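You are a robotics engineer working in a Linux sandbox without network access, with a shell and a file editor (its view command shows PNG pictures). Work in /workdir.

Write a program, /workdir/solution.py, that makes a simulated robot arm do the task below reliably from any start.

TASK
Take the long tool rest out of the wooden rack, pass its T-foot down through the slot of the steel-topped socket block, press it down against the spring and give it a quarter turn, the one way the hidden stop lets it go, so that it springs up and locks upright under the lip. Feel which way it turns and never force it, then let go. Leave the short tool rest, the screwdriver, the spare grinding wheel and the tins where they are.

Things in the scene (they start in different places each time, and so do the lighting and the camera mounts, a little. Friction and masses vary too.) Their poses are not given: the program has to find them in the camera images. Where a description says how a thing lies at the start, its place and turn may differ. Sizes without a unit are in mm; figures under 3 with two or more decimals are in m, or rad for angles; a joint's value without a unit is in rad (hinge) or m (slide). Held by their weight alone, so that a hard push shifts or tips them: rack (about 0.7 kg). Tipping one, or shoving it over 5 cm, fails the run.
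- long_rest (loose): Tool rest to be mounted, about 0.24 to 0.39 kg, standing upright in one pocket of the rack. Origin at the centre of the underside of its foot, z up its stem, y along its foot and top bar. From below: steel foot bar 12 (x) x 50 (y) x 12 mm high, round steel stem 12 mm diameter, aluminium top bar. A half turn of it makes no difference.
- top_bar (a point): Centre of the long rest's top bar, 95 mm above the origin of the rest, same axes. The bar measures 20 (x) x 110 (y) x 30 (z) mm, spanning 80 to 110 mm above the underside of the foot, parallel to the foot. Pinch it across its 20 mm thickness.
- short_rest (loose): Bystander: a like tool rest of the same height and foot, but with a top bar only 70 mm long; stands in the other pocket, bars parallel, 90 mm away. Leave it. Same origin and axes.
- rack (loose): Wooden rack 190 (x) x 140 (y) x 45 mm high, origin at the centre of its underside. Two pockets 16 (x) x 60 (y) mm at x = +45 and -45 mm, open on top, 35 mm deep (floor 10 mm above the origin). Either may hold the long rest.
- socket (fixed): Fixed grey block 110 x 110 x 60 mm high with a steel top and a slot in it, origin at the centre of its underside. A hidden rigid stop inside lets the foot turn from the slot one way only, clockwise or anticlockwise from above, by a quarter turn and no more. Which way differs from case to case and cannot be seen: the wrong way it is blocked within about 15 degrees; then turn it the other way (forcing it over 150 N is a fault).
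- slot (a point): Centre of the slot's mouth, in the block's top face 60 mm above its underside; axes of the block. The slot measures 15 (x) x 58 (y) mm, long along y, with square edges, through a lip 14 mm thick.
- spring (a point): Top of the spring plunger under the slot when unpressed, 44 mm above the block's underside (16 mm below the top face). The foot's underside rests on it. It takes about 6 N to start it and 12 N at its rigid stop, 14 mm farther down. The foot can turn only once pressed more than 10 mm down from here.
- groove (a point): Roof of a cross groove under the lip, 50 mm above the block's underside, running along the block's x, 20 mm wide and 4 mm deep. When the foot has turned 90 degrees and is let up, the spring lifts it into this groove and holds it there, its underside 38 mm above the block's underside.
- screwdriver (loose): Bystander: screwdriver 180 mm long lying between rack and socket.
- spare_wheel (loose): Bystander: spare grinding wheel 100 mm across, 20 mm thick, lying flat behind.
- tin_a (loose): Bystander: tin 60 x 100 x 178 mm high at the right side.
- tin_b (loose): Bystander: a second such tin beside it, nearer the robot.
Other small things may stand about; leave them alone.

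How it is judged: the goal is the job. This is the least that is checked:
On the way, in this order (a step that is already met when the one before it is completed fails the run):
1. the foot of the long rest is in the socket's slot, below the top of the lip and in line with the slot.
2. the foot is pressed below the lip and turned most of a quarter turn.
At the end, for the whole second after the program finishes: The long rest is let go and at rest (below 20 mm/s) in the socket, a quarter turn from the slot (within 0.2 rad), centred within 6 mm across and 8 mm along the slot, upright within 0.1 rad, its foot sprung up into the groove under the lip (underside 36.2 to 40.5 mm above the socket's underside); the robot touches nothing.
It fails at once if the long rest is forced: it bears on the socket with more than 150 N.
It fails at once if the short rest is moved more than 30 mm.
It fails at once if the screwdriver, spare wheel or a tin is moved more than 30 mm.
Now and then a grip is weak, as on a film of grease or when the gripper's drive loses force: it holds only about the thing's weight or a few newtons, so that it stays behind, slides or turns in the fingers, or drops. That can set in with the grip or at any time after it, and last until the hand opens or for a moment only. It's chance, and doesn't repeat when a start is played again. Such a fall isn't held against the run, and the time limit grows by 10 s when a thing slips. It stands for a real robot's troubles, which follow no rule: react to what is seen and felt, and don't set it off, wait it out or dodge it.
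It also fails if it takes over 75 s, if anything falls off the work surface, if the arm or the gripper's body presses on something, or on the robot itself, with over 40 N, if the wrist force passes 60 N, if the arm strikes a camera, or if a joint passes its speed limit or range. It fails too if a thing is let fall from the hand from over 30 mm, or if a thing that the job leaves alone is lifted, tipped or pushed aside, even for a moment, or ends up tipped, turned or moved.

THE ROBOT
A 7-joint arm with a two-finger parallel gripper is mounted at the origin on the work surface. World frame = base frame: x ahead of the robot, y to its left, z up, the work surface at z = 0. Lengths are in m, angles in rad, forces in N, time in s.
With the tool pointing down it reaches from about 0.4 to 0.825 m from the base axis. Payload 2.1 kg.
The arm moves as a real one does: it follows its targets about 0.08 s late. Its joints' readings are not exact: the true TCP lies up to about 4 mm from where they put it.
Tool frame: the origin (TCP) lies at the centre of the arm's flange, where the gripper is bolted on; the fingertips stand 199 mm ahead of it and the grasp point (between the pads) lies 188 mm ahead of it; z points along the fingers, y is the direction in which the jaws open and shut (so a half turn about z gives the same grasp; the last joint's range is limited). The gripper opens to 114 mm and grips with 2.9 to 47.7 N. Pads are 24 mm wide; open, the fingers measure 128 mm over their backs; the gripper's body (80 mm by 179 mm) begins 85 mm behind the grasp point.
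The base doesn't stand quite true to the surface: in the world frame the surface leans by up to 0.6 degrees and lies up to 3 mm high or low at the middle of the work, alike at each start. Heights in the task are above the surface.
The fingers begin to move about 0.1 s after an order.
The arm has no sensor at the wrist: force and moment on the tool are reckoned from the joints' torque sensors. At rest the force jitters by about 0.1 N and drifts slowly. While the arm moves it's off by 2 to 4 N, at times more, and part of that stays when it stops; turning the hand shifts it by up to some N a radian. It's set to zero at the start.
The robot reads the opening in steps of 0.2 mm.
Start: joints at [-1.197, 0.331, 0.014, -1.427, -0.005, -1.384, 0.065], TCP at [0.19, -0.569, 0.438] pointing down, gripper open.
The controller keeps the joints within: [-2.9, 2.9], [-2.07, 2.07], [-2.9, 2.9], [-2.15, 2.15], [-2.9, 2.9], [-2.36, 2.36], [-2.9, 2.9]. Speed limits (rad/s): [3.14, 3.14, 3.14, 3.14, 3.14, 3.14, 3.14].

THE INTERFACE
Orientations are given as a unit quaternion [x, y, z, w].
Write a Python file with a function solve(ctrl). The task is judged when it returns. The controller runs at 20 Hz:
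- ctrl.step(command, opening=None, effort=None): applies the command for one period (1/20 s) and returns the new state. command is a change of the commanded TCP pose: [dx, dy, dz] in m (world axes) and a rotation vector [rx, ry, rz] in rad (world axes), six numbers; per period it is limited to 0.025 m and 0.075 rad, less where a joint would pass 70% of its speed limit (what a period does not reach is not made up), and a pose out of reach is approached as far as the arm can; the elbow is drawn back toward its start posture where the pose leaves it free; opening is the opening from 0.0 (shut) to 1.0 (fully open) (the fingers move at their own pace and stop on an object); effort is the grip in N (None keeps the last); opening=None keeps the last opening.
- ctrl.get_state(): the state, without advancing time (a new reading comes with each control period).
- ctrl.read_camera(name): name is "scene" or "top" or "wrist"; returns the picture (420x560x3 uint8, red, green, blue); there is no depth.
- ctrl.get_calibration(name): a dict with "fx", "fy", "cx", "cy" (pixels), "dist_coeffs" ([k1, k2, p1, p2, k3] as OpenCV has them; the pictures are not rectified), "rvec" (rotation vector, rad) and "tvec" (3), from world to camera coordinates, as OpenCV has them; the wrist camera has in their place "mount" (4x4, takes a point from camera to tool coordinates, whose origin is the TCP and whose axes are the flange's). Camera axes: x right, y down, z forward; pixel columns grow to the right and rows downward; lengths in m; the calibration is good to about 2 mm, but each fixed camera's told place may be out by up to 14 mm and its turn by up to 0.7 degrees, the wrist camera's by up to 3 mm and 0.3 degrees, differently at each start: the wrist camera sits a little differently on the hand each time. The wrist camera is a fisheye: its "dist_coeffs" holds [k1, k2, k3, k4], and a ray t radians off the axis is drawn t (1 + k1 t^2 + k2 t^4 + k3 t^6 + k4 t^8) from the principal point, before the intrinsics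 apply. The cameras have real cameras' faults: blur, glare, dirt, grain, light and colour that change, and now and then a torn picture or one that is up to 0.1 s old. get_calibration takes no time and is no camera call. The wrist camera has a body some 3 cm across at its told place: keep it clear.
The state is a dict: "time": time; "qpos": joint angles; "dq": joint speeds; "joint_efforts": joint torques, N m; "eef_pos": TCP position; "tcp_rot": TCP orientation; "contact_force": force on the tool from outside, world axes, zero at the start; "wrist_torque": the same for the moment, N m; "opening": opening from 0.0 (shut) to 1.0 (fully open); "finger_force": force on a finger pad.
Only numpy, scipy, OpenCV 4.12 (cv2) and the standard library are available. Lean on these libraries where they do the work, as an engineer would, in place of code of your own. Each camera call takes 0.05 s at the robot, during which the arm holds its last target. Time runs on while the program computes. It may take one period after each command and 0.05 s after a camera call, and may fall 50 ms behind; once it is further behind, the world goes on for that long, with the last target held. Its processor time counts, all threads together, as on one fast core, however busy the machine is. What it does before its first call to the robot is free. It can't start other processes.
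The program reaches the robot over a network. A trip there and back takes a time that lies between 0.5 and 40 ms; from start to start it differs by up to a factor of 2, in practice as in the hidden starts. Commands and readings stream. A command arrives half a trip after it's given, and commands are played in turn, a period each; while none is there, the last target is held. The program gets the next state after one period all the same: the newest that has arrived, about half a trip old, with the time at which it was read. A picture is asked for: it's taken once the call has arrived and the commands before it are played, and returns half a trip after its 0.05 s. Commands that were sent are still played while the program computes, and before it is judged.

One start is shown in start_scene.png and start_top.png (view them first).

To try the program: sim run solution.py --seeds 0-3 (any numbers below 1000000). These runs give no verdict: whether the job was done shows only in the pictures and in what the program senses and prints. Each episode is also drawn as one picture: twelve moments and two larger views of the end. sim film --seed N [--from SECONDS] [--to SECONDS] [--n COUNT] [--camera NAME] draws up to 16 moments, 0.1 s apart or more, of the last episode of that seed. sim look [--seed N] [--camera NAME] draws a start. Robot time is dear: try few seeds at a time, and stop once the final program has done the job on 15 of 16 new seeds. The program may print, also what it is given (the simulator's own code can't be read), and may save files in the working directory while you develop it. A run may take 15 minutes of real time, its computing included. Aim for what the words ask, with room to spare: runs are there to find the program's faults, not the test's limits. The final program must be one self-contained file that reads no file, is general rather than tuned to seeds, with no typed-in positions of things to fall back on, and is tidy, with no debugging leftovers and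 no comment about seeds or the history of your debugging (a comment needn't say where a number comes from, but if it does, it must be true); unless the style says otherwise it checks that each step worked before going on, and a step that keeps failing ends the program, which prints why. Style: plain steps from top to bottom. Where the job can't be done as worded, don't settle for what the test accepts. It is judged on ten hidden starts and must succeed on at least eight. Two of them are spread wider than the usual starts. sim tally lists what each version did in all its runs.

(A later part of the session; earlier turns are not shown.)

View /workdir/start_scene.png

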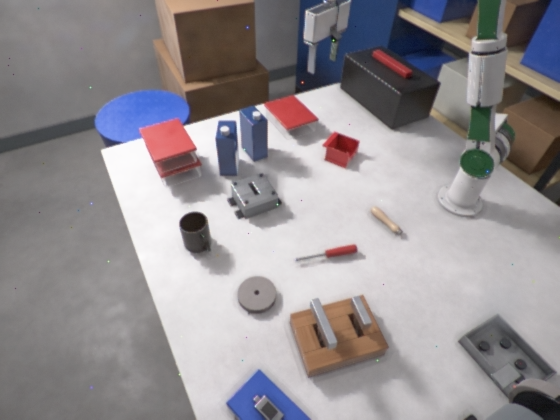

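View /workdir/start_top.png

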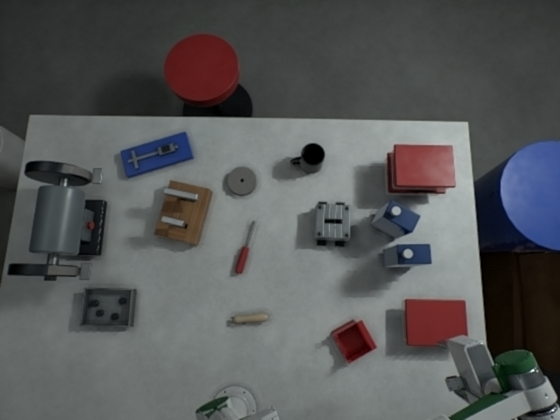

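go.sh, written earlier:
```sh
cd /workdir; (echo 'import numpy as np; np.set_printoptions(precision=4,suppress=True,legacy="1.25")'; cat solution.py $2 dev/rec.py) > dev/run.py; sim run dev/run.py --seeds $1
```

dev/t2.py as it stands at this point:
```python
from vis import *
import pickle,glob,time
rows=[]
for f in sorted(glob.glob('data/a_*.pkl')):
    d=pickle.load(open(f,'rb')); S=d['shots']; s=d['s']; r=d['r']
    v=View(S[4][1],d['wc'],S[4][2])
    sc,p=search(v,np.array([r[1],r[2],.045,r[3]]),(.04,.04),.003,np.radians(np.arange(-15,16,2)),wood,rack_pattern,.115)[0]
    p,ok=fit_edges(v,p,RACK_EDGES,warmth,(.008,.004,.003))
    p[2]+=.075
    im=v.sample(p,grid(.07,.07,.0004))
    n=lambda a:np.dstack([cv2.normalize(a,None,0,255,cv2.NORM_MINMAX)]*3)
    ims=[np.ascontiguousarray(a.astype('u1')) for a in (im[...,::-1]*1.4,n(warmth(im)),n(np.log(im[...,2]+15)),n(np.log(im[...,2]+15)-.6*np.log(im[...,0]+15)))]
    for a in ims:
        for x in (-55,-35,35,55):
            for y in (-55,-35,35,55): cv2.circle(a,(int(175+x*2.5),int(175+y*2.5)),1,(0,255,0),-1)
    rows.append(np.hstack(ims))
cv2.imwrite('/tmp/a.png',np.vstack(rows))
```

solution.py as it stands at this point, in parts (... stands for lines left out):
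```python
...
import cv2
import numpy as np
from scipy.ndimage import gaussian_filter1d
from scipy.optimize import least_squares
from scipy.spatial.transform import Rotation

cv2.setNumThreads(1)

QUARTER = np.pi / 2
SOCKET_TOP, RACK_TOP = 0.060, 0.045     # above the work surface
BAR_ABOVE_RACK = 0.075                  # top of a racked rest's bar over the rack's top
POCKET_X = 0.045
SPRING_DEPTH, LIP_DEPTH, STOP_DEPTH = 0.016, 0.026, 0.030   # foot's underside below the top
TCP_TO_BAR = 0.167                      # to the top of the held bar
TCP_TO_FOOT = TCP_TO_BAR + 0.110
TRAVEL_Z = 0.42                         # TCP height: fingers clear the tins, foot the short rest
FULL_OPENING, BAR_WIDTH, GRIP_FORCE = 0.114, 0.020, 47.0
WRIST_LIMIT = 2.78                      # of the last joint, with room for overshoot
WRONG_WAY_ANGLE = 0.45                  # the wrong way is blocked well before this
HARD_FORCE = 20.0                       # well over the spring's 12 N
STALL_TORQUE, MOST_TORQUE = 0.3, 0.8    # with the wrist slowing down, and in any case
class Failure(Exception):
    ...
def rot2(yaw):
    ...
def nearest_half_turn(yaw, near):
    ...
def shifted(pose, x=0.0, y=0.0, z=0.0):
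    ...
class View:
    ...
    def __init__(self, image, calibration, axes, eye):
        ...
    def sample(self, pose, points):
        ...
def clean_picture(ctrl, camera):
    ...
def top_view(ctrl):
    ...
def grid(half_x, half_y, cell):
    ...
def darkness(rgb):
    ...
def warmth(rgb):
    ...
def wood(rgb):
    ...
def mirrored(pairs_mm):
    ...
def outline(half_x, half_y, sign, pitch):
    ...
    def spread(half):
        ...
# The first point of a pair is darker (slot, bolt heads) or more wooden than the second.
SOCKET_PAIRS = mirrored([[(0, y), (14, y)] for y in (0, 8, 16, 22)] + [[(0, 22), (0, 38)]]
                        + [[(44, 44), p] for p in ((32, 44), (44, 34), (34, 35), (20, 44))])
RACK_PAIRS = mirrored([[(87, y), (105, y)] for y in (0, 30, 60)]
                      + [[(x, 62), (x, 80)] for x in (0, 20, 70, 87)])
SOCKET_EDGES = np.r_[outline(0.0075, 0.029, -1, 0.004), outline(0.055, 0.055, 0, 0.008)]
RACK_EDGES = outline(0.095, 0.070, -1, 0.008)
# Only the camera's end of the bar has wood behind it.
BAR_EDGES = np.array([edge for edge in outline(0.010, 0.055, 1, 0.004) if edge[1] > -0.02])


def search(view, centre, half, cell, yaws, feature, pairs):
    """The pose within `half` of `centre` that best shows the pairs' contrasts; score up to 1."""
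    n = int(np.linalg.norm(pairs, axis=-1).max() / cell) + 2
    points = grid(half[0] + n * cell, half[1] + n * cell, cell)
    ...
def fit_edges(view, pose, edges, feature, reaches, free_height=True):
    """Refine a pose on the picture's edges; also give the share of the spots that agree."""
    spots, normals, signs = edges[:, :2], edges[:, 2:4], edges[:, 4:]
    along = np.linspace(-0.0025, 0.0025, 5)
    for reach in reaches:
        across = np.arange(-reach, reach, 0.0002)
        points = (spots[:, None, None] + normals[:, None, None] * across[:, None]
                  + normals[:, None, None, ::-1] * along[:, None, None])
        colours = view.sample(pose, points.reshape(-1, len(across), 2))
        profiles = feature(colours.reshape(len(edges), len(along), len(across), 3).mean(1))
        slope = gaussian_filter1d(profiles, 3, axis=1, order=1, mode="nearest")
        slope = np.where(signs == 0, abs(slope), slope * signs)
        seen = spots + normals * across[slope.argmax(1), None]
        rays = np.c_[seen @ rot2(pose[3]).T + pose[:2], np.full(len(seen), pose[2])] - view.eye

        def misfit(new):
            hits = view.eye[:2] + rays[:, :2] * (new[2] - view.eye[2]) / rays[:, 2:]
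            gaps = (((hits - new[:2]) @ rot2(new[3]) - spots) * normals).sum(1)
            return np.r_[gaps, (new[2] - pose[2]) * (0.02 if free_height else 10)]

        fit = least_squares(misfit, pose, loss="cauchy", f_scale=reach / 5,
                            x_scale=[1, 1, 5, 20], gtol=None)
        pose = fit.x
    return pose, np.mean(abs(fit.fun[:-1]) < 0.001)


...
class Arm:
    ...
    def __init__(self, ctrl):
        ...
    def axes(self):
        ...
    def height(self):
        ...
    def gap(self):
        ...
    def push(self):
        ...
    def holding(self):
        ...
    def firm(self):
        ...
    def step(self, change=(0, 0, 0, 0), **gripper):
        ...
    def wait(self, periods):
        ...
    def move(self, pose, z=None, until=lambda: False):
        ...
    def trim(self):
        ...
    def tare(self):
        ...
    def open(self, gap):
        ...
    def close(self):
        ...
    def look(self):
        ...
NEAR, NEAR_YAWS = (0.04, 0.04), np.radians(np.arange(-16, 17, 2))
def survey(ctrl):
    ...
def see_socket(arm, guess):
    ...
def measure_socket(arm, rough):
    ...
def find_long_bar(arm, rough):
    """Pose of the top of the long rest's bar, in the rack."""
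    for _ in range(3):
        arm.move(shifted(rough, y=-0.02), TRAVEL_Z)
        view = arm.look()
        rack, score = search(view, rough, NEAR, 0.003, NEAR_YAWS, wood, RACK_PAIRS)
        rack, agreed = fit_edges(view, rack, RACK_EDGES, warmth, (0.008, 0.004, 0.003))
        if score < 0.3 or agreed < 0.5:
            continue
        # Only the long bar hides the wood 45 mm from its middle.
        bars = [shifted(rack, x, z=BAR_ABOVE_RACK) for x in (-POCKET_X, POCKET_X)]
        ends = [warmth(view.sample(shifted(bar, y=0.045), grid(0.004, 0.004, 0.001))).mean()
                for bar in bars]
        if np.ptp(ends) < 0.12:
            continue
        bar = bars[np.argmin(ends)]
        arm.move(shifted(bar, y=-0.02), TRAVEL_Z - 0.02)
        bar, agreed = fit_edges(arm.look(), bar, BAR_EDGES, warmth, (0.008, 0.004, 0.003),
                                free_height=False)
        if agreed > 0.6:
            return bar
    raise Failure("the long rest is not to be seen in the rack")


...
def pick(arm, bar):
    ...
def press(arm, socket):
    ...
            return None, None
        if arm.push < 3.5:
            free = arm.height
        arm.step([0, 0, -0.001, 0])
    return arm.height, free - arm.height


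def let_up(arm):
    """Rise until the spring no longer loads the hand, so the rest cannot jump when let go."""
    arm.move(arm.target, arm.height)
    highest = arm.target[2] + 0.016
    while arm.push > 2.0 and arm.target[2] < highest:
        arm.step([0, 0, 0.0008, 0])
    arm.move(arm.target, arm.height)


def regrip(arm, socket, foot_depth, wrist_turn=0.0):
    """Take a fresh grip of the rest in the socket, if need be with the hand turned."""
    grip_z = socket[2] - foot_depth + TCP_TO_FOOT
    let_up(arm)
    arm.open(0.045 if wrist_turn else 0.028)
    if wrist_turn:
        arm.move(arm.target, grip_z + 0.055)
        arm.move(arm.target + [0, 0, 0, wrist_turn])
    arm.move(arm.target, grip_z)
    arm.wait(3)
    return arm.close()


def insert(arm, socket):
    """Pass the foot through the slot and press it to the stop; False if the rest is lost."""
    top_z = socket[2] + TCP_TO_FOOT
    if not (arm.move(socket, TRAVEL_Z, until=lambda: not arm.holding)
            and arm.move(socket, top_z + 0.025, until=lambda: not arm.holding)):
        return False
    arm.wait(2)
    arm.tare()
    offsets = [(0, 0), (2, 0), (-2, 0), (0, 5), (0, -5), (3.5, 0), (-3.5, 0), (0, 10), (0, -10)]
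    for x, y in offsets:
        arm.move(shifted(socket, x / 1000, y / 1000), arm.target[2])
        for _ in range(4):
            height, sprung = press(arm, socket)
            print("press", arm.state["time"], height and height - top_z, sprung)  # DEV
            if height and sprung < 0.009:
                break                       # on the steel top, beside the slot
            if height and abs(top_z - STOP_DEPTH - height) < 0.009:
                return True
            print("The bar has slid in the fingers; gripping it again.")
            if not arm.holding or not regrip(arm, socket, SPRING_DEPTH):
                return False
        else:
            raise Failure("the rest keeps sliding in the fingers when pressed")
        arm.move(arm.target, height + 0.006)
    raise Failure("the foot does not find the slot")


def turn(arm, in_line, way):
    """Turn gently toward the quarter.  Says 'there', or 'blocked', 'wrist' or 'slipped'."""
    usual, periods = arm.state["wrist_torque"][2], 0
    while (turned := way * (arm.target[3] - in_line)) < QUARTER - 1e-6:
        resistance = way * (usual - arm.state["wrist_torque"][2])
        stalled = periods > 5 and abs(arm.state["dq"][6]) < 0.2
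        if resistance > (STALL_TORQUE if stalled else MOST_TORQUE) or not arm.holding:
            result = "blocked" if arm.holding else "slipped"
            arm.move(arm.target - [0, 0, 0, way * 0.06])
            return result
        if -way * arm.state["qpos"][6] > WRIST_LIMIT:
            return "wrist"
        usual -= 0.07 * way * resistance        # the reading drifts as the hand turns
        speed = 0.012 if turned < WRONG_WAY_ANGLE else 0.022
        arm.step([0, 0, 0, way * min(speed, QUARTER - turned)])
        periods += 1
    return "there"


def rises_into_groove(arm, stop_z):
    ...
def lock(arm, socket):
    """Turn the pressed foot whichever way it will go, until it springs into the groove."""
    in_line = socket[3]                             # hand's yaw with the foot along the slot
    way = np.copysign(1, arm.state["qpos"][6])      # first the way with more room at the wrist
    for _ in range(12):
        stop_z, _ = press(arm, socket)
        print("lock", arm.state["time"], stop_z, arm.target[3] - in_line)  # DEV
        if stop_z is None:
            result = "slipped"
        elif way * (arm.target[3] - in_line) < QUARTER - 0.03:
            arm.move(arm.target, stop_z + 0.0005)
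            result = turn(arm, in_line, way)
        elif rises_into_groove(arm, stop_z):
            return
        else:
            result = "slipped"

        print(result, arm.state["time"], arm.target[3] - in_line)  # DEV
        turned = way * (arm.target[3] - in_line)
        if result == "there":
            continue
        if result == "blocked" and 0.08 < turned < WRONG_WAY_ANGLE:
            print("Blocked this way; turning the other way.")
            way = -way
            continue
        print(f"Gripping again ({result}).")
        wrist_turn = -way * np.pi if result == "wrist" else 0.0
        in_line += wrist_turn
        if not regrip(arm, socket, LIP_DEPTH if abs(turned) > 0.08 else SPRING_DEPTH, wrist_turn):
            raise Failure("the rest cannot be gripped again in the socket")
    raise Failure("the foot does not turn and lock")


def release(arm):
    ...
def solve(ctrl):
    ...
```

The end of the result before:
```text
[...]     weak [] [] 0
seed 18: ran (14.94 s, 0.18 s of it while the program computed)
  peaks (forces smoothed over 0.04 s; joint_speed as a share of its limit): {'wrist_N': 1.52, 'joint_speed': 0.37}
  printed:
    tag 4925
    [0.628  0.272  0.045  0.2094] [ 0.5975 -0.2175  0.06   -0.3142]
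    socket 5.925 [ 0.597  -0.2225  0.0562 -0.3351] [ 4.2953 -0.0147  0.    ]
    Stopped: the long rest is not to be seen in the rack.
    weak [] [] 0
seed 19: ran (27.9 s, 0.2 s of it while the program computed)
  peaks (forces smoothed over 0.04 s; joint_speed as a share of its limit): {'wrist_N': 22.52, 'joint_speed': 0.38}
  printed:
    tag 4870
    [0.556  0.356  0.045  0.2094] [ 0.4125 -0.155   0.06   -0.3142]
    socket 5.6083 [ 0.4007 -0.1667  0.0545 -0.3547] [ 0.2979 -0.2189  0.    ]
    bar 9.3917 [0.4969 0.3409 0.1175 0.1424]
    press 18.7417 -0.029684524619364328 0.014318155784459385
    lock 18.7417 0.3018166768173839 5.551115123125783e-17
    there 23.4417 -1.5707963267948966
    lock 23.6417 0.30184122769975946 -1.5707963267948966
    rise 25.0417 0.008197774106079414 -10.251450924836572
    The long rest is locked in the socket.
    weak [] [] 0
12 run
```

```bash
cd /workdir; cat > dev/t4.py <<'E'
import sys; sys.path.insert(0,'.')
from solution import *
import pickle,glob
np.set_printoptions(precision=4,suppress=True,legacy="1.25")
def views(d):
    S=[s for s in d['shots'] if s[0]=='wrist']; c=d['cals']['wrist']; M=c['mount']
    for k in range(0,len(S)-2,3):
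        st=S[k+2][2]; H=Rotation.from_quat(st['tcp_rot'])
        yield View(np.median([s[1] for s in S[k:k+3]],0),c,H.as_matrix()@M[:3,:3],st['eef_pos']+H.apply(M[:3,3])),np.r_[st['eef_pos'],H.as_euler('xyz')[2]-QUARTER]
if __name__=='__main__':
  rows=[]
  for f in sorted(glob.glob('data/r_*.pkl')):
    d=pickle.load(open(f,'rb'))
    if f[7:11] in('3079','9551'): continue
    V=list(views(d)); v,h=V[2]; h[2]=.045
    rack,sc=search(v,shifted(h,y=.02),NEAR,.003,NEAR_YAWS,wood,RACK_PAIRS)
    rack,ag=fit_edges(v,rack,RACK_EDGES,warmth,(.008,.004,.003))
    bars=[shifted(rack,x,z=.075) for x in(-.045,.045)]
    ends=[warmth(v.sample(shifted(b,y=.045),grid(.004,.004,.001))).mean() for b in bars]
    b0=bars[np.argmin(ends)]; v2=V[3][0]
    b,a2=fit_edges(v2,b0,BAR_EDGES,warmth,(.008,.004,.003),False)
    print(f[7:11],round(sc,2),round(ag,2),np.round(ends,2),round(a2,2),(b-b0)[:2]@rot2(b0[3]),round(b[3]-b0[3],3))
    im=np.ascontiguousarray(v2.sample(b,grid(.025,.07,.0004))[...,::-1].astype('u1'))
    for e in BAR_EDGES: cv2.circle(im,(int(62+e[0]/.0004),int(175+e[1]/.0004)),0,(0,255,0))
    rows.append(cv2.putText(im,f[7:11],(2,15),0,.5,(0,0,255)))
  rows+=[rows[0]*0]*(-len(rows)%12)
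  cv2.imwrite('/tmp/a.png',np.vstack([np.hstack(rows[k:k+12]) for k in range(0,len(rows),12)]))
E
python3 dev/t4.py
```

View /tmp/a.png

```text
0738 0.78 0.89 [-1.26 -1.83] 0.79 [0.0002 0.0009] -0.022
1036 0.76 0.87 [-1.98 -1.33] 0.7 [-0.0005 -0.0039] -0.042
1503 0.8 0.96 [-1.93 -1.32] 0.63 [-0.0014 -0.0019] 0.021
1687 0.79 0.85 [-1.52 -2.13] 0.74 [ 0.0015 -0.0019] 0.006
2471 0.78 0.94 [-1.98 -1.46] 0.65 [-0.0013 -0.0025] 0.012
2929 0.77 0.95 [-1.94 -1.44] 0.56 [-0.0032  0.0043] -0.022
3183 0.8 0.94 [-1.24 -1.96] 1.0 [ 0.0044 -0.0056] 0.004
4870 0.75 0.77 [-1.92 -1.25] 0.81 [-0.0012 -0.0037] -0.053
4925 0.75 0.9 [-1.77 -1.31] 0.56 [-0.0018 -0.0022] -0.027
5930 0.8 0.96 [-1.97 -1.48] 0.37 [ 0.0003 -0.0016] -0.004
6071 0.78 0.9 [-1.27 -2.03] 0.65 [-0.     -0.0053] 0.012
6810 0.8 0.98 [-1.37 -1.96] 0.7 [ 0.0006 -0.0006] 0.021
6882 0.78 0.98 [-1.97 -1.32] 0.6 [-0.0018 -0.0007] -0.014
7674 0.79 0.96 [-1.85 -1.29] 0.77 [-0.0014  0.0023] 0.001
8413 0.8 0.95 [-2.   -1.44] 0.56 [0.0007 0.0005] -0.015
8595 0.65 0.92 [-1.97 -1.4 ] 0.77 [-0.0007 -0.0032] -0.005
8934 0.73 0.99 [-1.68 -1.24] 0.74 [-0.001  -0.0011] -0.014
9175 0.76 0.96 [-1.52 -2.02] 0.56 [ 0.0001 -0.0013] -0.011
```

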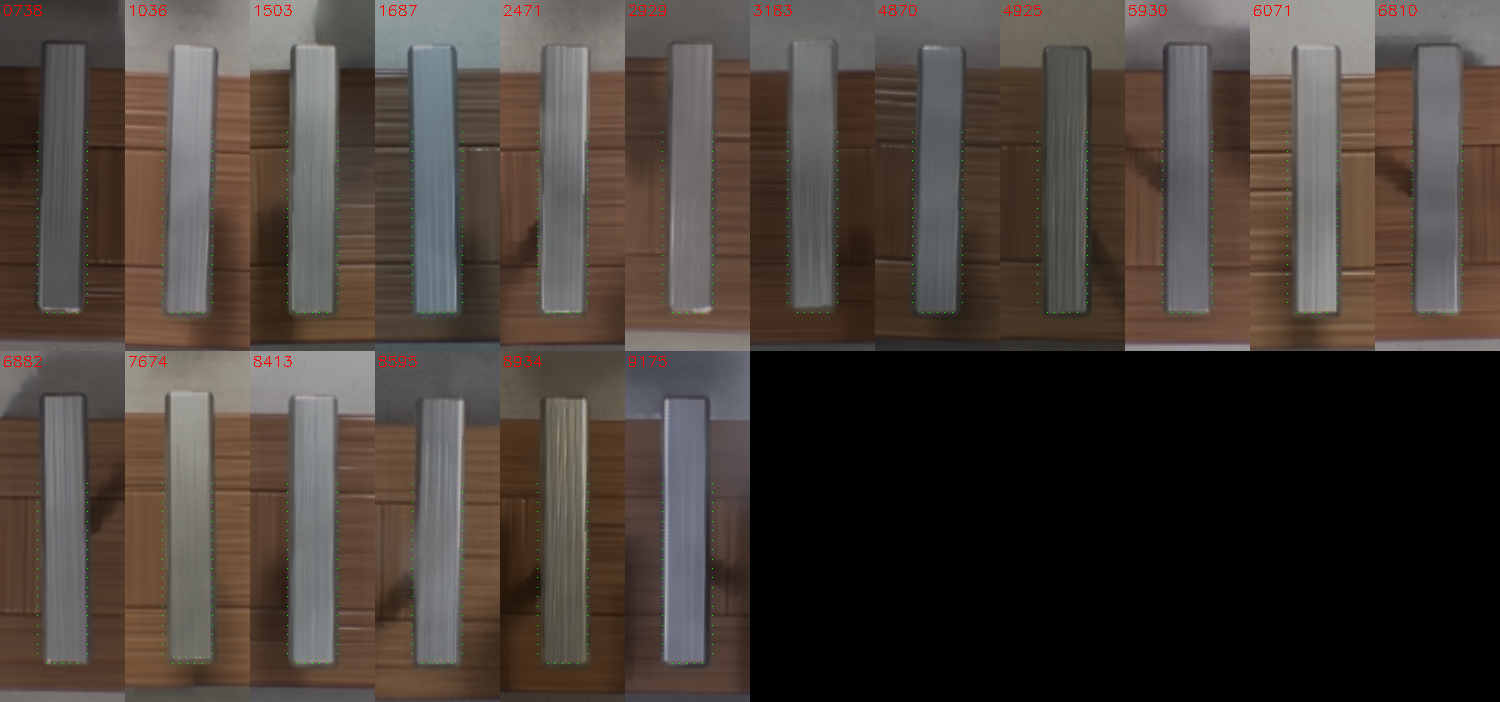

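```bash
cd /workdir; python3 - <<'E'
s=open('solution.py').read()
s=s.replace("# Only the camera's end of the bar has wood behind it.","# The flat of the bar's top, inside its chamfers; only the camera's end has wood behind it.")
s=s.replace("outline(0.010, 0.055, 1, 0.004) if edge[1] > -0.02","outline(0.009, 0.054, 1, 0.004) if edge[1] > -0.03")
s=s.replace("BAR_EDGES, warmth, (0.008, 0.004, 0.003)","BAR_EDGES, warmth, (0.009, 0.005, 0.004)")
open('solution.py','w').write(s)
E
sed -i 's/BAR_EDGES,warmth,(.008,.004,.003)/BAR_EDGES,warmth,(.009,.005,.004)/' dev/t4.py; python3 dev/t4.py
```

View /tmp/a.png

```text
0738 0.78 0.89 [-1.26 -1.83] 0.89 [-0.0001  0.0019] -0.027
1036 0.76 0.87 [-1.98 -1.33] 0.74 [-0.0001 -0.0027] -0.022
1503 0.8 0.96 [-1.93 -1.32] 0.98 [-0.0017 -0.0008] 0.03
1687 0.79 0.85 [-1.52 -2.13] 0.85 [ 0.0003 -0.0009] -0.015
2471 0.78 0.94 [-1.98 -1.46] 0.89 [-0.0014 -0.0015] 0.022
2929 0.77 0.95 [-1.94 -1.44] 1.0 [-0.0021  0.0053] -0.028
3183 0.8 0.94 [-1.24 -1.96] 0.67 [ 0.0037 -0.0046] -0.006
4870 0.75 0.77 [-1.92 -1.25] 0.85 [-0.0011 -0.0027] -0.042
4925 0.75 0.9 [-1.77 -1.31] 0.78 [-0.0008 -0.0012] -0.021
5930 0.8 0.96 [-1.97 -1.48] 0.87 [ 0.0011 -0.0006] 0.004
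6071 0.78 0.9 [-1.27 -2.03] 0.67 [ 0.0009 -0.0043] 0.011
6810 0.8 0.98 [-1.37 -1.96] 0.93 [0.0013 0.0004] 0.03
6882 0.78 0.98 [-1.97 -1.32] 0.83 [-0.0003  0.0003] -0.003
7674 0.79 0.96 [-1.85 -1.29] 0.78 [-0.0006  0.0033] -0.003
8413 0.8 0.95 [-2.   -1.44] 0.96 [0.0003 0.0015] -0.011
8595 0.65 0.92 [-1.97 -1.4 ] 0.78 [-0.     -0.0022] 0.003
8934 0.73 0.99 [-1.68 -1.24] 0.85 [-0.0005 -0.0001] -0.012
9175 0.76 0.96 [-1.52 -2.02] 1.0 [-0.0012 -0.0003] -0.01
```

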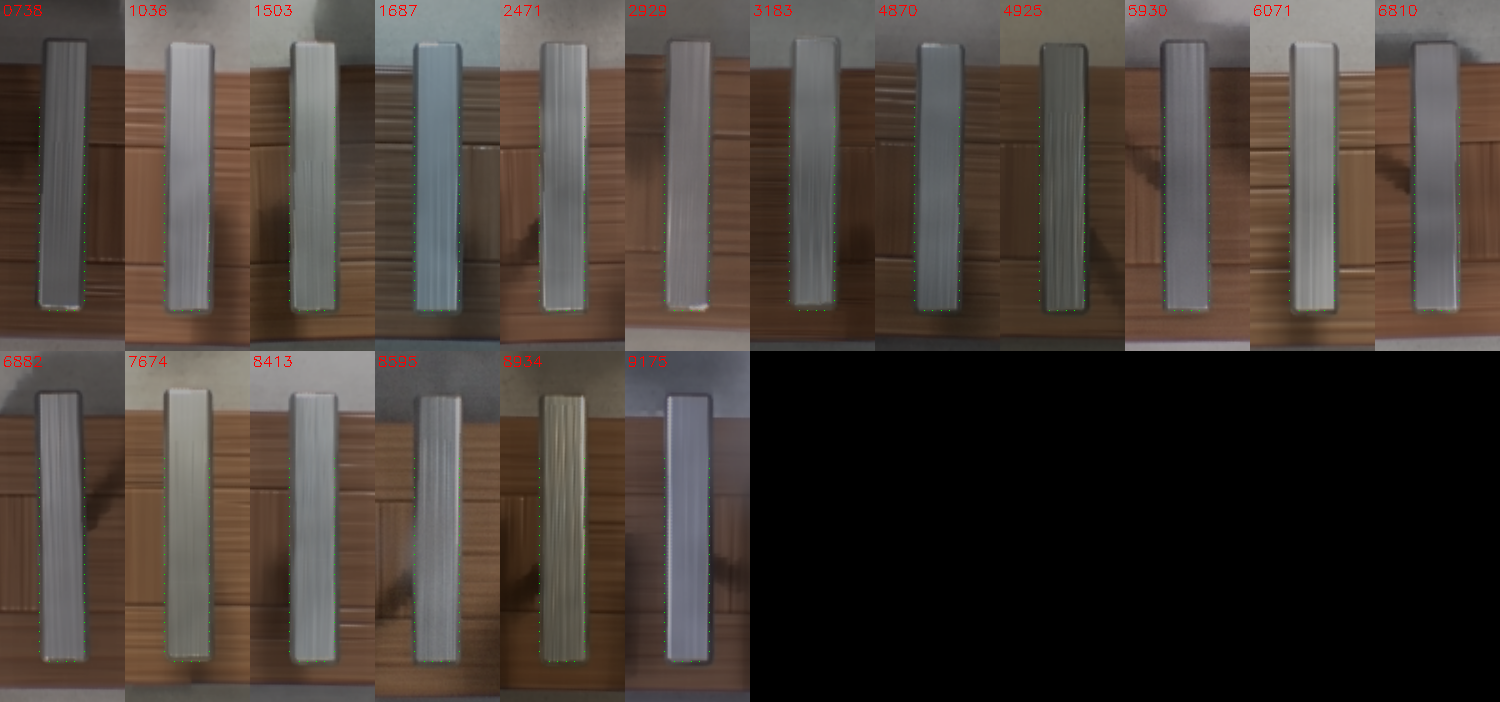

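```bash
cd /workdir; python3 - <<'E'
s=open('solution.py').read()
def rep(a,b):
    global s
    assert s.count(a)==1,a
    s=s.replace(a,b)
rep("abs(fit.fun[:-1]) < 0.001)","abs(fit.fun[:-1]) < reaches[-1] / 2)")
rep('''            return "wrist"''','''            return "wrist" if turned < ALMOST_QUARTER else "there"''')
rep("< QUARTER - 0.03:","< ALMOST_QUARTER:")
rep("QUARTER = np.pi / 2\n","QUARTER = np.pi / 2\nALMOST_QUARTER = QUARTER - 0.04         # well within the groove's play\n")
rep('''    let_up(arm)
    arm.open(0.045 if wrist_turn else 0.028)
''','''    if arm.holding:
        let_up(arm)
    # Fingers that stay round the bar open only a little, to keep it from leaning.
    arm.open(0.028 if arm.holding and not wrist_turn else 0.06)
''')
rep('''    arm.move(arm.target, grip_z)
    arm.wait(3)
    return arm.close()''','''    if not arm.move(arm.target, grip_z, until=lambda: arm.push > HARD_FORCE):
        return False
    arm.wait(3)
    return arm.close()''')
rep('''    if not (arm.move(socket, TRAVEL_Z, until=lambda: not arm.holding)
            and arm.move(socket, top_z + 0.025, until=lambda: not arm.holding)):
        return False
''','''    if not arm.move(socket, TRAVEL_Z, until=lambda: not arm.holding):
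        return False
    arm.move(socket, top_z + 0.025)
''')
rep("if not arm.holding or not regrip(arm, socket, SPRING_DEPTH):","if not regrip(arm, socket, SPRING_DEPTH):")
open('solution.py','w').write(s)
E
bash dev/go.sh 9,14,15,18,20-27 | grep -v -E 'drawn|^    (lock|there|\[|socket|bar)'
```

```text
seed 9: ran (30.55 s, 0.17 s of it while the program computed)
  peaks (forces smoothed over 0.04 s; joint_speed as a share of its limit): {'wrist_N': 25.83, 'joint_speed': 0.36}
  printed:
    tag 2929
    press 18.6417 -0.030979402954382118 0.014515272202094032
    blocked 20.0917 0.15600000000000014
    Blocked this way; turning the other way.
    rise 27.6917 0.008327673785420986 -9.22390271918961
    The long rest is locked in the socket.
    weak [] [] 0
seed 14: ran (27.5 s, 0.17 s of it while the program computed)
  peaks (forces smoothed over 0.04 s; joint_speed as a share of its limit): {'wrist_N': 18.96, 'joint_speed': 0.36}
  printed:
    tag 5930
    press 17.9917 -0.0313963730216939 0.014910253805769547
    rise 24.6417 0.008301532069104556 -10.084532535193944
    The long rest is locked in the socket.
    weak [] [] 0
seed 15: ran (29.7 s, 0.17 s of it while the program computed)
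  peaks (forces smoothed over 0.04 s; joint_speed as a share of its limit): {'wrist_N': 22.55, 'joint_speed': 0.36}
  printed:
    tag 9175
    press 19.8917 -0.028860350385992106 0.014337279677847703
    rise 26.8417 0.008307518360616828 -9.579932808707094
    The long rest is locked in the socket.
    weak [] [] 0
seed 18: ran (32.97 s, 0.17 s of it while the program computed)
  peaks (forces smoothed over 0.04 s; joint_speed as a share of its limit): {'wrist_N': 23.53, 'joint_speed': 0.37}
  printed:
    tag 4925
    The grip is weak; setting the rest back to grip it again.
    press 19.1667 0.0005599077287523624 0.0002604043106997356
    press 20.5667 0.000551400993899609 0.00037205504876924866
    press 23.3167 -0.029409653908552325 0.014285490053421557
    rise 30.1167 0.00819453709166329 -7.81744486847048
    The long rest is locked in the socket.
    weak [(11.87, 15), (11.92, 8)] [(12.47, 7)] 13
seed 20: ran (26.63 s, 0.14 s of it while the program computed)
  peaks (forces smoothed over 0.04 s; joint_speed as a share of its limit): {'wrist_N': 21.6, 'joint_speed': 0.37}
  printed:
    tag 8839
    press 17.175 -0.030772075797045106 0.01429616421197999
    rise 23.775 0.0083113150946027 -8.629334453870687
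    The long rest is locked in the socket.
    weak [] [] 0
seed 21: ran (31.55 s, 0.15 s of it while the program computed)
  peaks (forces smoothed over 0.04 s; joint_speed as a share of its limit): {'wrist_N': 22.38, 'joint_speed': 0.37}
  printed:
    tag 6646
    press 19.1417 -0.027806982282429282 0.014286046055265622
    blocked 20.5917 -0.15600000000000014
    Blocked this way; turning the other way.
    rise 28.7417 0.008433402481373031 -9.227821190791417
    The long rest is locked in the socket.
    weak [(12.49, 1)] [(12.49, 1)] 1
seed 22: ran (29.65 s, 0.17 s of it while the program computed)
  peaks (forces smoothed over 0.04 s; joint_speed as a share of its limit): {'wrist_N': 21.37, 'joint_speed': 0.36}
  printed:
    tag 0627
    press 17.4917 -0.030670342436066478 0.015153707158589325
    blocked 19.0417 0.17999999999999972
    Blocked this way; turning the other way.
    rise 26.7917 0.008168394575486126 -7.94341573481391
    The long rest is locked in the socket.
    weak [] [] 0
seed 23: ran (28.85 s, 0.23 s of it while the program computed)
  peaks (forces smoothed over 0.04 s; joint_speed as a share of its limit): {'wrist_N': 23.64, 'joint_speed': 0.36}
  printed:
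    tag 4250
    press 19.3917 -0.02866117534341628 0.01513153144009044
    rise 26.0417 0.00820625792271179 -8.29713866878285
    The long rest is locked in the socket.
    weak [] [] 0
seed 24: ran (27.53 s, 0.21 s of it while the program computed)
  peaks (forces smoothed over 0.04 s; joint_speed as a share of its limit): {'wrist_N': 22.73, 'joint_speed': 0.36}
  printed:
    tag 1628
    press 17.875 -0.03098012030454317 0.014497460622653668
    rise 24.675 0.008389496521132855 -9.213952153568844
    The long rest is locked in the socket.
    weak [] [] 0
seed 25: ran (29.82 s, 0.21 s of it while the program computed)
  peaks (forces smoothed over 0.04 s; joint_speed as a share of its limit): {'wrist_N': 25.56, 'joint_speed': 0.36}
  printed:
    tag 5981
    press 17.9167 -0.02900127457940954 0.014528051110634377
    blocked 19.4167 -0.1680000000000001
    Blocked this way; turning the other way.
    rise 26.9667 0.008259942666376752 -6.459734087615252
    The long rest is locked in the socket.
    weak [] [] 0
seed 26: ran (29.49 s, 0.22 s of it while the program computed)
  peaks (forces smoothed over 0.04 s; joint_speed as a share of its limit): {'wrist_N': 23.11, 'joint_speed': 0.37}
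  printed:
    tag 2618
    press 19.8333 -0.029760402402955743 0.014248670003203734
    rise 26.6333 0.008175749853275183 -6.3429291704018
    The long rest is locked in the socket.
    weak [] [] 0
seed 27: ran (27.95 s, 0.2 s of it while the program computed)
  peaks (forces smoothed over 0.04 s; joint_speed as a share of its limit): {'wrist_N': 21.55, 'joint_speed': 0.37}
  printed:
    tag 2086
    press 18.4917 -0.03076627492697609 0.014288920106940939
    rise 25.0917 0.008300438685569567 -7.521292489573104
    The long rest is locked in the socket.
    weak [] [] 0
12 run
```

```bash
cd /workdir; python3 dev/plot.py 4925 10 25; sim film --seed 18 --from 17.5 --to 23 --n 4 --camera wrist; cat > dev/t5.py <<'E'
from t4 import *
for f in sorted(glob.glob('data/r_*.pkl')):
    d=pickle.load(open(f,'rb'))
    if f[7:11] in('3079','9551'): continue
    V=list(views(d)); P=[]; g=V[1][1].copy(); g[2]=.06
    for v,h in V[:2]:
        p,sc=search(v,g,NEAR,.0015,NEAR_YAWS,darkness,SOCKET_PAIRS); p,ag=fit_edges(v,p,SOCKET_EDGES,darkness,(.004,.0025,.002)); P.append((p,ag))
    M=d['cals']['wrist']['mount']; A=[v.axes@M[:3,:3].T for v,h in V[:2]]
    sh=np.linalg.solve((A[0]-A[1])[:2,:2],(P[1][0]-P[0][0])[:2])
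    # mirror symmetry of the open fingers
    es=[]
    for v,h in V[:3]:
        vt=View(v.image,v.calibration,M[:3,:3],M[:3,3])
        G=darkness(vt.sample(np.array([0,0,.197,0]),grid(.022,.08,.00025)+[.0,0]))
        E=abs(cv2.Sobel(cv2.GaussianBlur(G,(0,0),2),cv2.CV_32F,0,1)); es.append(E)
    E=np.min(es,0); t=E[::-1][60:130,40:140]; r=cv2.matchTemplate(E[:200,40:140],np.ascontiguousarray(t),cv2.TM_CCOEFF_NORMED)[:,0]
    fy=-(r.argmax()-60)*.25/2
    print(f[7:11],'shift',(sh*1e3).round(1),'finger',fy,r.max().round(2),'diff',round(sh[1]*1e3-fy,1),'dz,dyaw',((P[1][0]-P[0][0])[2:]*1e3).round(1),round(P[0][1],2),round(P[1][1],2))
E
python3 dev/t5.py
```

View /workdir/pics/part_1_18.png

```text
picture: /workdir/pics/part_1_18.png
0627 shift [-1.3 -0.7] finger -2.0 0.89 diff 1.3 dz,dyaw [  1.2 -10.5] 0.96 0.96
0738 shift [-1.4 -2.1] finger -2.375 0.88 diff 0.2 dz,dyaw [-0.  -6.8] 0.86 0.93
1036 shift [2.7 1. ] finger 0.25 0.49 diff 0.7 dz,dyaw [-0.2 -0.6] 0.87 0.84
1503 shift [ 3.3 -3.1] finger -2.75 0.89 diff -0.3 dz,dyaw [-0.4 -0.8] 0.84 0.92
1628 shift [-2.7  1.5] finger 0.75 0.73 diff 0.7 dz,dyaw [-0.2  1.1] 0.89 0.95
1687 shift [ 1.9 -0.4] finger -1.125 0.64 diff 0.7 dz,dyaw [-0.1 -8. ] 0.86 0.9
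2086 shift [-0.  -3.7] finger -3.5 0.65 diff -0.2 dz,dyaw [ 0.2 -1.3] 0.83 0.87
2471 shift [ 2.1 -0.7] finger -0.625 0.91 diff -0.1 dz,dyaw [0.2 3.1] 0.82 0.83
2618 shift [ 2.9 -1. ] finger -0.875 0.88 diff -0.1 dz,dyaw [ 2.6 -3.1] 0.82 0.84
2929 shift [-0.1 -2.8] finger -3.0 0.95 diff 0.2 dz,dyaw [-0.2  3.7] 0.91 0.87
3183 shift [1.1 1.1] finger -1.25 0.84 diff 2.3 dz,dyaw [-1.7 -6.6] 0.82 0.9
4250 shift [ 3.3 -2.3] finger -2.125 0.87 diff -0.2 dz,dyaw [ 1.2 -4.1] 0.93 0.92
4870 shift [ 0.3 -0.2] finger -0.125 0.92 diff -0.1 dz,dyaw [-0.6  1. ] 0.84 0.88
4925 shift [4.3 0. ] finger -2.375 0.56 diff 2.4 dz,dyaw [-2.8 -6.3] 0.82 0.92
5930 shift [-0.1 -1.4] finger -2.25 0.93 diff 0.8 dz,dyaw [ 0.8 -3.8] 0.78 0.97
5981 shift [1.7 1.4] finger 0.375 0.73 diff 1.0 dz,dyaw [-1.4  0.9] 0.83 0.95
6071 shift [ 0.8 -0.9] finger -1.625 0.8 diff 0.7 dz,dyaw [-0.4  0.9] 0.86 0.83
6646 shift [ 0.2 -2.7] finger -2.0 0.94 diff -0.7 dz,dyaw [-0.6  3. ] 0.91 0.85
6810 shift [ 1.1 -0.6] finger -1.25 0.72 diff 0.6 dz,dyaw [ 1.  -2.3] 0.95 0.9
6882 shift [-1.5  0.4] finger -1.5 0.59 diff 1.9 dz,dyaw [ -0.7 -16.1] 0.82 0.83
7674 shift [ 4.2 -1.4] finger -2.375 0.58 diff 1.0 dz,dyaw [-1.4 -7.9] 0.95 0.86
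8413 shift [ 1.6 -1.7] finger -3.375 0.93 diff 1.6 dz,dyaw [-1.8 -0.8] 0.95 0.95
8595 shift [ 1.4 -1.3] finger -2.375 0.65 diff 1.1 dz,dyaw [-3.5 -1.6] 0.85 0.95
8839 shift [ 0.6 -0.9] finger -1.75 0.88 diff 0.8 dz,dyaw [ 1. -2.] 0.86 0.89
8934 shift [-0.6 -0.8] finger -1.375 0.91 diff 0.6 dz,dyaw [-0.4 -2.7] 0.99 0.99
9175 shift [1.8 1.8] finger 1.125 0.87 diff 0.7 dz,dyaw [-1.5 -0. ] 0.86 0.97
```

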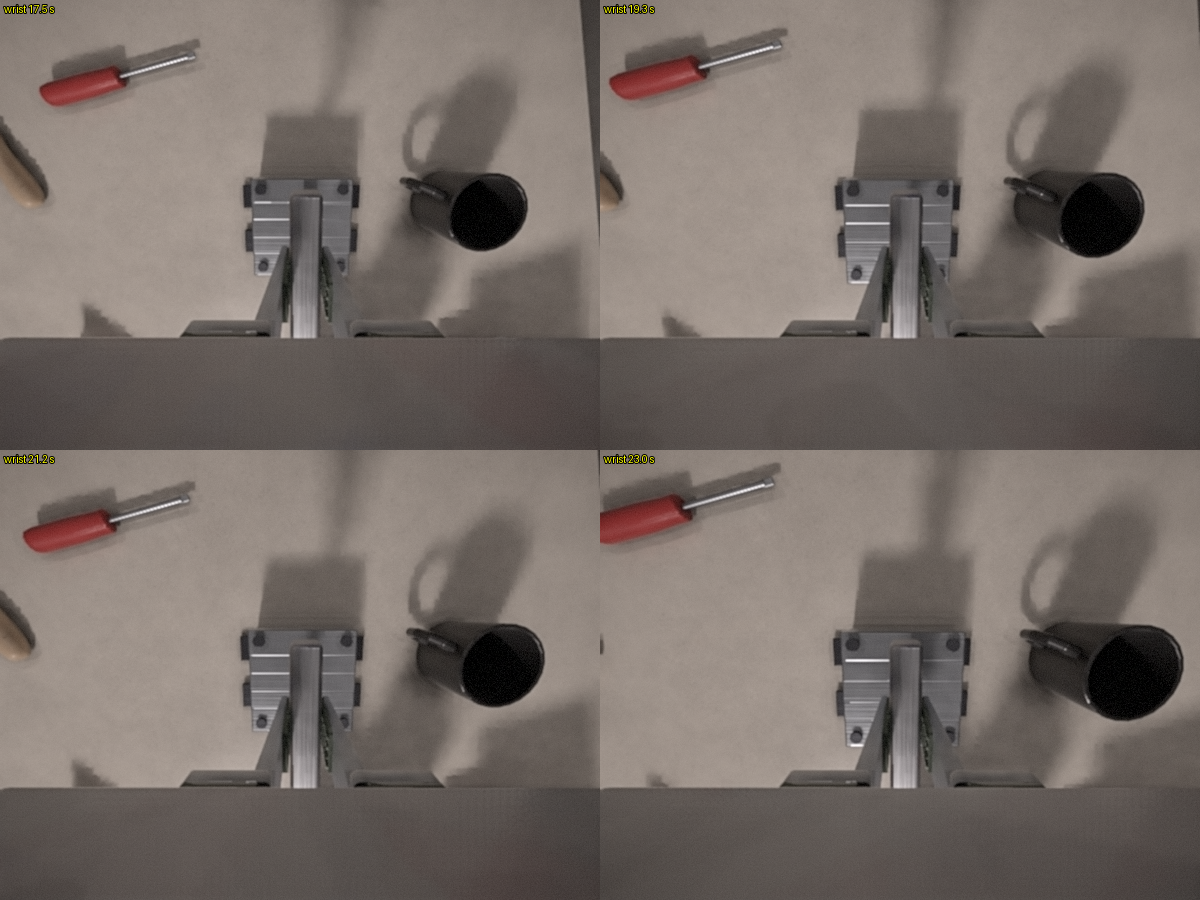

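```bash
cd /workdir; cat > dev/t6.py <<'E'
from t4 import *
np.set_printoptions(precision=1,suppress=True,linewidth=200)
for tag in ('4925','3183','6882','8413','4870','2471'):
    d=pickle.load(open(f'data/r_{tag}.pkl','rb')); S=[s for s in d['shots'] if s[0]=='wrist']; c=d['cals']['wrist']; M=c['mount']
    V=list(views(d)); g=V[1][1].copy(); g[2]=.06; print(tag); p0=None
    for n,im,st in S[:6]:
        H=Rotation.from_quat(st['tcp_rot']); v=View(im,c,H.as_matrix()@M[:3,:3],st['eef_pos']+H.apply(M[:3,3]))
        p,sc=search(v,g,NEAR,.0015,NEAR_YAWS,darkness,SOCKET_PAIRS); p,ag=fit_edges(v,p,SOCKET_EDGES,darkness,(.004,.0025,.002))
        print('  ',round(st['time'],2),p*1e3,(st['eef_pos']+H.apply([0,0,.35]))*1e3,st['qpos']*100,st['dq']*100)
    L=d['log']; 
    for s in [s for s in L if s['finger_force']>40 and abs(s['eef_pos'][2]-.34)<.003 and s['cmd'][2]==-.001][:1]:
        print('  at slot',(s['eef_pos']+Rotation.from_quat(s['tcp_rot']).apply([0,0,.277]))*1e3,s['qpos']*100)
E
python3 dev/t6.py
```

```text
4925
   3.07 [ 591.9 -222.8   56.  -333.7] [ 593.5 -220.5   70.2] [ -48.    37.8   25.6 -140.    -9.6 -137.7    9.9] [ 6.1  0.5 -2.3  0.7  1.5 -0.2 -1. ]
   3.12 [ 592.  -222.6   55.9 -337.2] [ 594.1 -218.9   70.2] [ -47.7   37.8   25.5 -140.    -9.6 -137.7    9.9] [ 4.2  0.2  0.   0.   0.7  0.  -0.5]
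   3.18 [ 592.1 -222.5   55.6 -338. ] [ 594.8 -217.2   70.2] [ -47.5   37.8   25.6 -140.    -9.6 -137.6    9.9] [ 0.3 -0.1  5.6  0.2  0.8 -0.7 -1.1]
   5.8 [ 595.2 -226.2   55.  -339.2] [ 591.3 -221.    69. ] [ -48.8   37.6   26.2 -140.5   -9.6 -137.6 -146.4] [ 3.5 -0.  -4.1  1.5  1.8 -1.5 -0.9]
   5.86 [ 595.6 -226.5   54.7 -339.1] [ 591.5 -221.    69.3] [ -48.7   37.6   26.1 -140.5   -9.6 -137.6 -146.4] [ 0.8  0.2 -1.   0.9  0.2 -0.   0.1]
   5.92 [ 595.6 -226.7   54.7 -337.1] [ 591.7 -221.1   69.5] [ -48.7   37.6   26.  -140.4   -9.6 -137.6 -146.4] [ 0.2  0.1 -0.4  0.7  0.  -0.   0.1]
  at slot [ 596.7 -222.7   65.6] [ -25.8   47.3   -5.9 -144.8    3.  -122.2 -155.7]
3183
   3.02 [ 566.  -206.3   56.8 -256. ] [ 560.9 -201.1   70.1] [ -47.4   30.    25.  -150.7   -7.6 -134.5   10.5] [ 6.1  0.6 -3.3  0.6  1.9  0.5 -1.2]
   3.08 [ 566.1 -206.3   57.1 -255.6] [ 561.5 -199.6   70.1] [ -47.1   30.    25.  -150.6   -7.6 -134.5   10.5] [ 3.9  0.2  0.1  0.4  0.5  0.2 -0.3]
   3.14 [ 566.1 -206.3   57.2 -253.8] [ 562.1 -198.2   70.1] [ -46.9   30.    25.  -150.6   -7.6 -134.5   10.5] [ 4.4  0.1 -0.1  0.  -0.   0.1 -0.1]
   5.85 [ 566.3 -207.4   56.2 -257.3] [ 567.1 -204.5   70. ] [ -46.3   31.6   23.4 -148.5   -7.3 -135.  -154.6] [ 3.8  0.7 -4.7  0.5  1.8  0.1 -0.7]
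   5.91 [ 566.3 -207.2   56.9 -256.9] [ 567.2 -204.4   70. ] [ -46.2   31.6   23.2 -148.4   -7.3 -135.  -154.6] [ 0.9 -0.  -1.  -0.2  0.5  0.3  0.2]
   5.97 [ 566.4 -207.    57.2 -259.4] [ 567.2 -204.3   70. ] [ -46.1   31.6   23.2 -148.4   -7.3 -135.  -154.6] [ 0.4  0.1  0.2  0.1  0.1 -0.2 -0.1]
  at slot [ 567.7 -205.7   65.5] [ -26.1   40.3   -3.4 -154.9    1.5 -119.1 -161.6]
6882
   3.08 [  556.3  -152.8    53.9 -3072.3] [ 554.  -167.3   70.1] [ -45.2   26.1   28.  -155.8   -7.4 -133.3  -26.2] [ 7.5  0.7 -3.6  1.1  1.3  0.4 -0.9]
   3.13 [  556.5  -153.9    55.6 -3070.4] [ 554.5 -165.9   70.1] [ -44.9   26.2   27.9 -155.7   -7.4 -133.3  -26.2] [ 5.4  0.1 -0.7  0.7  0.7  0.1 -0.1]
   3.19 [  556.6  -154.     55.4 -3069.2] [ 555.1 -164.1   70.2] [ -44.7   26.2   28.  -155.7   -7.4 -133.4  -26.2] [ 1.   0.   4.1 -0.2 -0.   1.1  0.6]
   5.85 [  555.9  -152.2    51.6 -3069.8] [ 556.8 -151.5   70. ] [ -18.7   29.6   -1.8 -151.5    0.5 -133.1  128.8] [-0.2  0.2 -0.3 -0.1 -0.1 -0.4 -0.7]
   5.91 [  555.9  -153.     53.4 -3077.1] [ 556.8 -151.5   70. ] [ -18.7   29.6   -1.8 -151.5    0.5 -133.1  128.8] [-0.1 -0.1 -0.2  0.   0.1  0.1 -0.6]
   5.96 [  555.9  -153.     53.3 -3077.4] [ 556.8 -151.5   70. ] [ -18.7   29.6   -1.8 -151.5    0.5 -133.1  128.8] [ 0.1 -0.1  0.1 -0.  -0.2 -0.3 -0.3]
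  at slot [ 555.  -152.6   65.2] [ -17.7   34.8   -3.4 -162.8    1.2 -116.7  128.7]
8413
   2.94 [ 509.6 -181.    56.1 -192.1] [ 521.1 -173.7   70.1] [ -46.3   20.3   25.  -163.    -5.3 -131.5    1.4] [ 5.5  0.4 -2.9  0.9  2.4  0.  -0.6]
   3.0 [ 509.9 -180.1   55.7 -189.5] [ 521.6 -172.5   70.1] [ -46.1   20.4   25.  -162.9   -5.2 -131.5    1.4] [ 3.4  0.3  0.1  0.3  0.4  0.3 -0.3]
   3.06 [ 509.8 -180.3   55.9 -190.9] [ 522.1 -171.3   70.1] [ -45.9   20.4   25.  -162.9   -5.2 -131.5    1.4] [ 3.6 -0.   0.1 -0.2 -0.1  0.2 -0.1]
   5.72 [ 513.5 -179.4   53.5 -186.5] [ 510.  -177.5   69.9] [ -40.9   19.5   16.8 -163.9   -3.4 -131.1 -162.3] [ 3.2  0.  -3.9 -0.   0.6 -0.9 -0.6]
   5.78 [ 513.7 -179.5   53.7 -187.4] [ 509.8 -177.5   69.9] [ -40.8   19.5   16.7 -163.9   -3.3 -131.2 -162.3] [ 0.5 -0.1 -0.9  0.2  0.1 -0.   0.1]
   5.84 [ 513.9 -179.5   53.8 -186.5] [ 509.8 -177.6   69.9] [ -40.8   19.5   16.7 -163.9   -3.3 -131.2 -162.3] [ 0.   0.   0.  -0.3 -0.1 -0.2  0.1]
  at slot [ 512.7 -176.5   65.7] [ -18.    29.4  -10.2 -170.4    3.3 -114.5 -167.7]
4870
   2.83 [ 400.4 -166.8   55.4 -354.1] [ 410.  -155.2   69.9] [ -49.    -2.2   21.2 -187.9    0.5 -128.4    3.8] [ 5.6  0.4 -5.6  1.3 -0.6 -0.1  0. ]
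   2.88 [ 400.3 -166.8   54.9 -355. ] [ 410.1 -155.2   70. ] [ -48.8   -2.2   21.  -187.9    0.5 -128.4    3.8] [ 1.9  0.3 -2.   0.1  0.  -0.   0.2]
   2.94 [ 400.3 -166.8   54.9 -355. ] [ 410.2 -155.2   70. ] [ -48.8   -2.2   21.  -187.9    0.5 -128.4    3.8] [ 0.8  0.1 -0.4  0.5  0.2  0.3  0.1]
   5.5 [ 400.6 -167.8   54.7 -352.3] [ 400.5 -166.8   70.1] [ -32.6   -0.4    1.6 -186.1   -0.  -128.5 -152.6] [ 2.3  0.2 -2.2  0.3  0.1  0.1  0.5]
   5.56 [ 400.8 -167.1   54.3 -354.1] [ 400.5 -166.8   70.1] [ -32.5   -0.4    1.6 -186.1   -0.  -128.5 -152.6] [ 0.7  0.1 -0.7  0.1 -0.2 -0.1  0.4]
   5.61 [ 400.8 -167.1   54.2 -354.9] [ 400.5 -166.8   70.1] [ -32.5   -0.4    1.5 -186.1   -0.  -128.5 -152.6] [ 0.2 -0.1 -0.4  0.1 -0.2  0.1  0.2]
  at slot [ 400.7 -166.7   65.3] [  -4.5   10.7  -27.7 -193.8    3.3 -110.1 -155.2]
2471
   4.29 [532.  238.6  55.3 226.6] [535.1 231.9  70.2] [  15.4   26.    40.  -156.5  -10.4 -133.8   36. ] [ 7.2  0.7 -8.5  1.6  2.4 -0.1 -2. ]
   4.35 [531.7 239.9  55.2 231.3] [535.  232.   70.2] [  15.7   26.    39.7 -156.5  -10.3 -133.8   35.9] [ 2.1  0.1 -2.3  0.5  0.6 -0.2 -0.3]
   4.41 [532.1 238.6  55.6 227.5] [535.  232.1  70.2] [  15.7   26.1   39.7 -156.5  -10.3 -133.8   35.9] [ 0.5  0.4 -0.6  0.   0.3 -0.2 -0.1]
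   7.08 [535.2 237.9  56.  232. ] [532.1 239.1  70.4] [  27.    27.    27.2 -154.5   -7.3 -133.5 -125.1] [ 3.9  1.1 -5.   1.2  1.3  0.  -0.6]
   7.12 [535.2 237.9  56.  231.6] [532.1 239.1  70.4] [  27.1   27.1   27.1 -154.5   -7.3 -133.5 -125.1] [ 1.2  0.2 -1.5  0.1  0.5  0.2  0.1]
   7.18 [535.2 237.9  55.7 231.1] [532.1 239.   70.3] [  27.1   27.1   27.  -154.5   -7.3 -133.5 -125.1] [ 0.1  0.2 -0.5 -0.3  0.   0.1  0.1]
  at slot [534.1 240.2  65.5] [  40.3   34.6   10.5 -162.4   -3.8 -117.4 -128.4]
```

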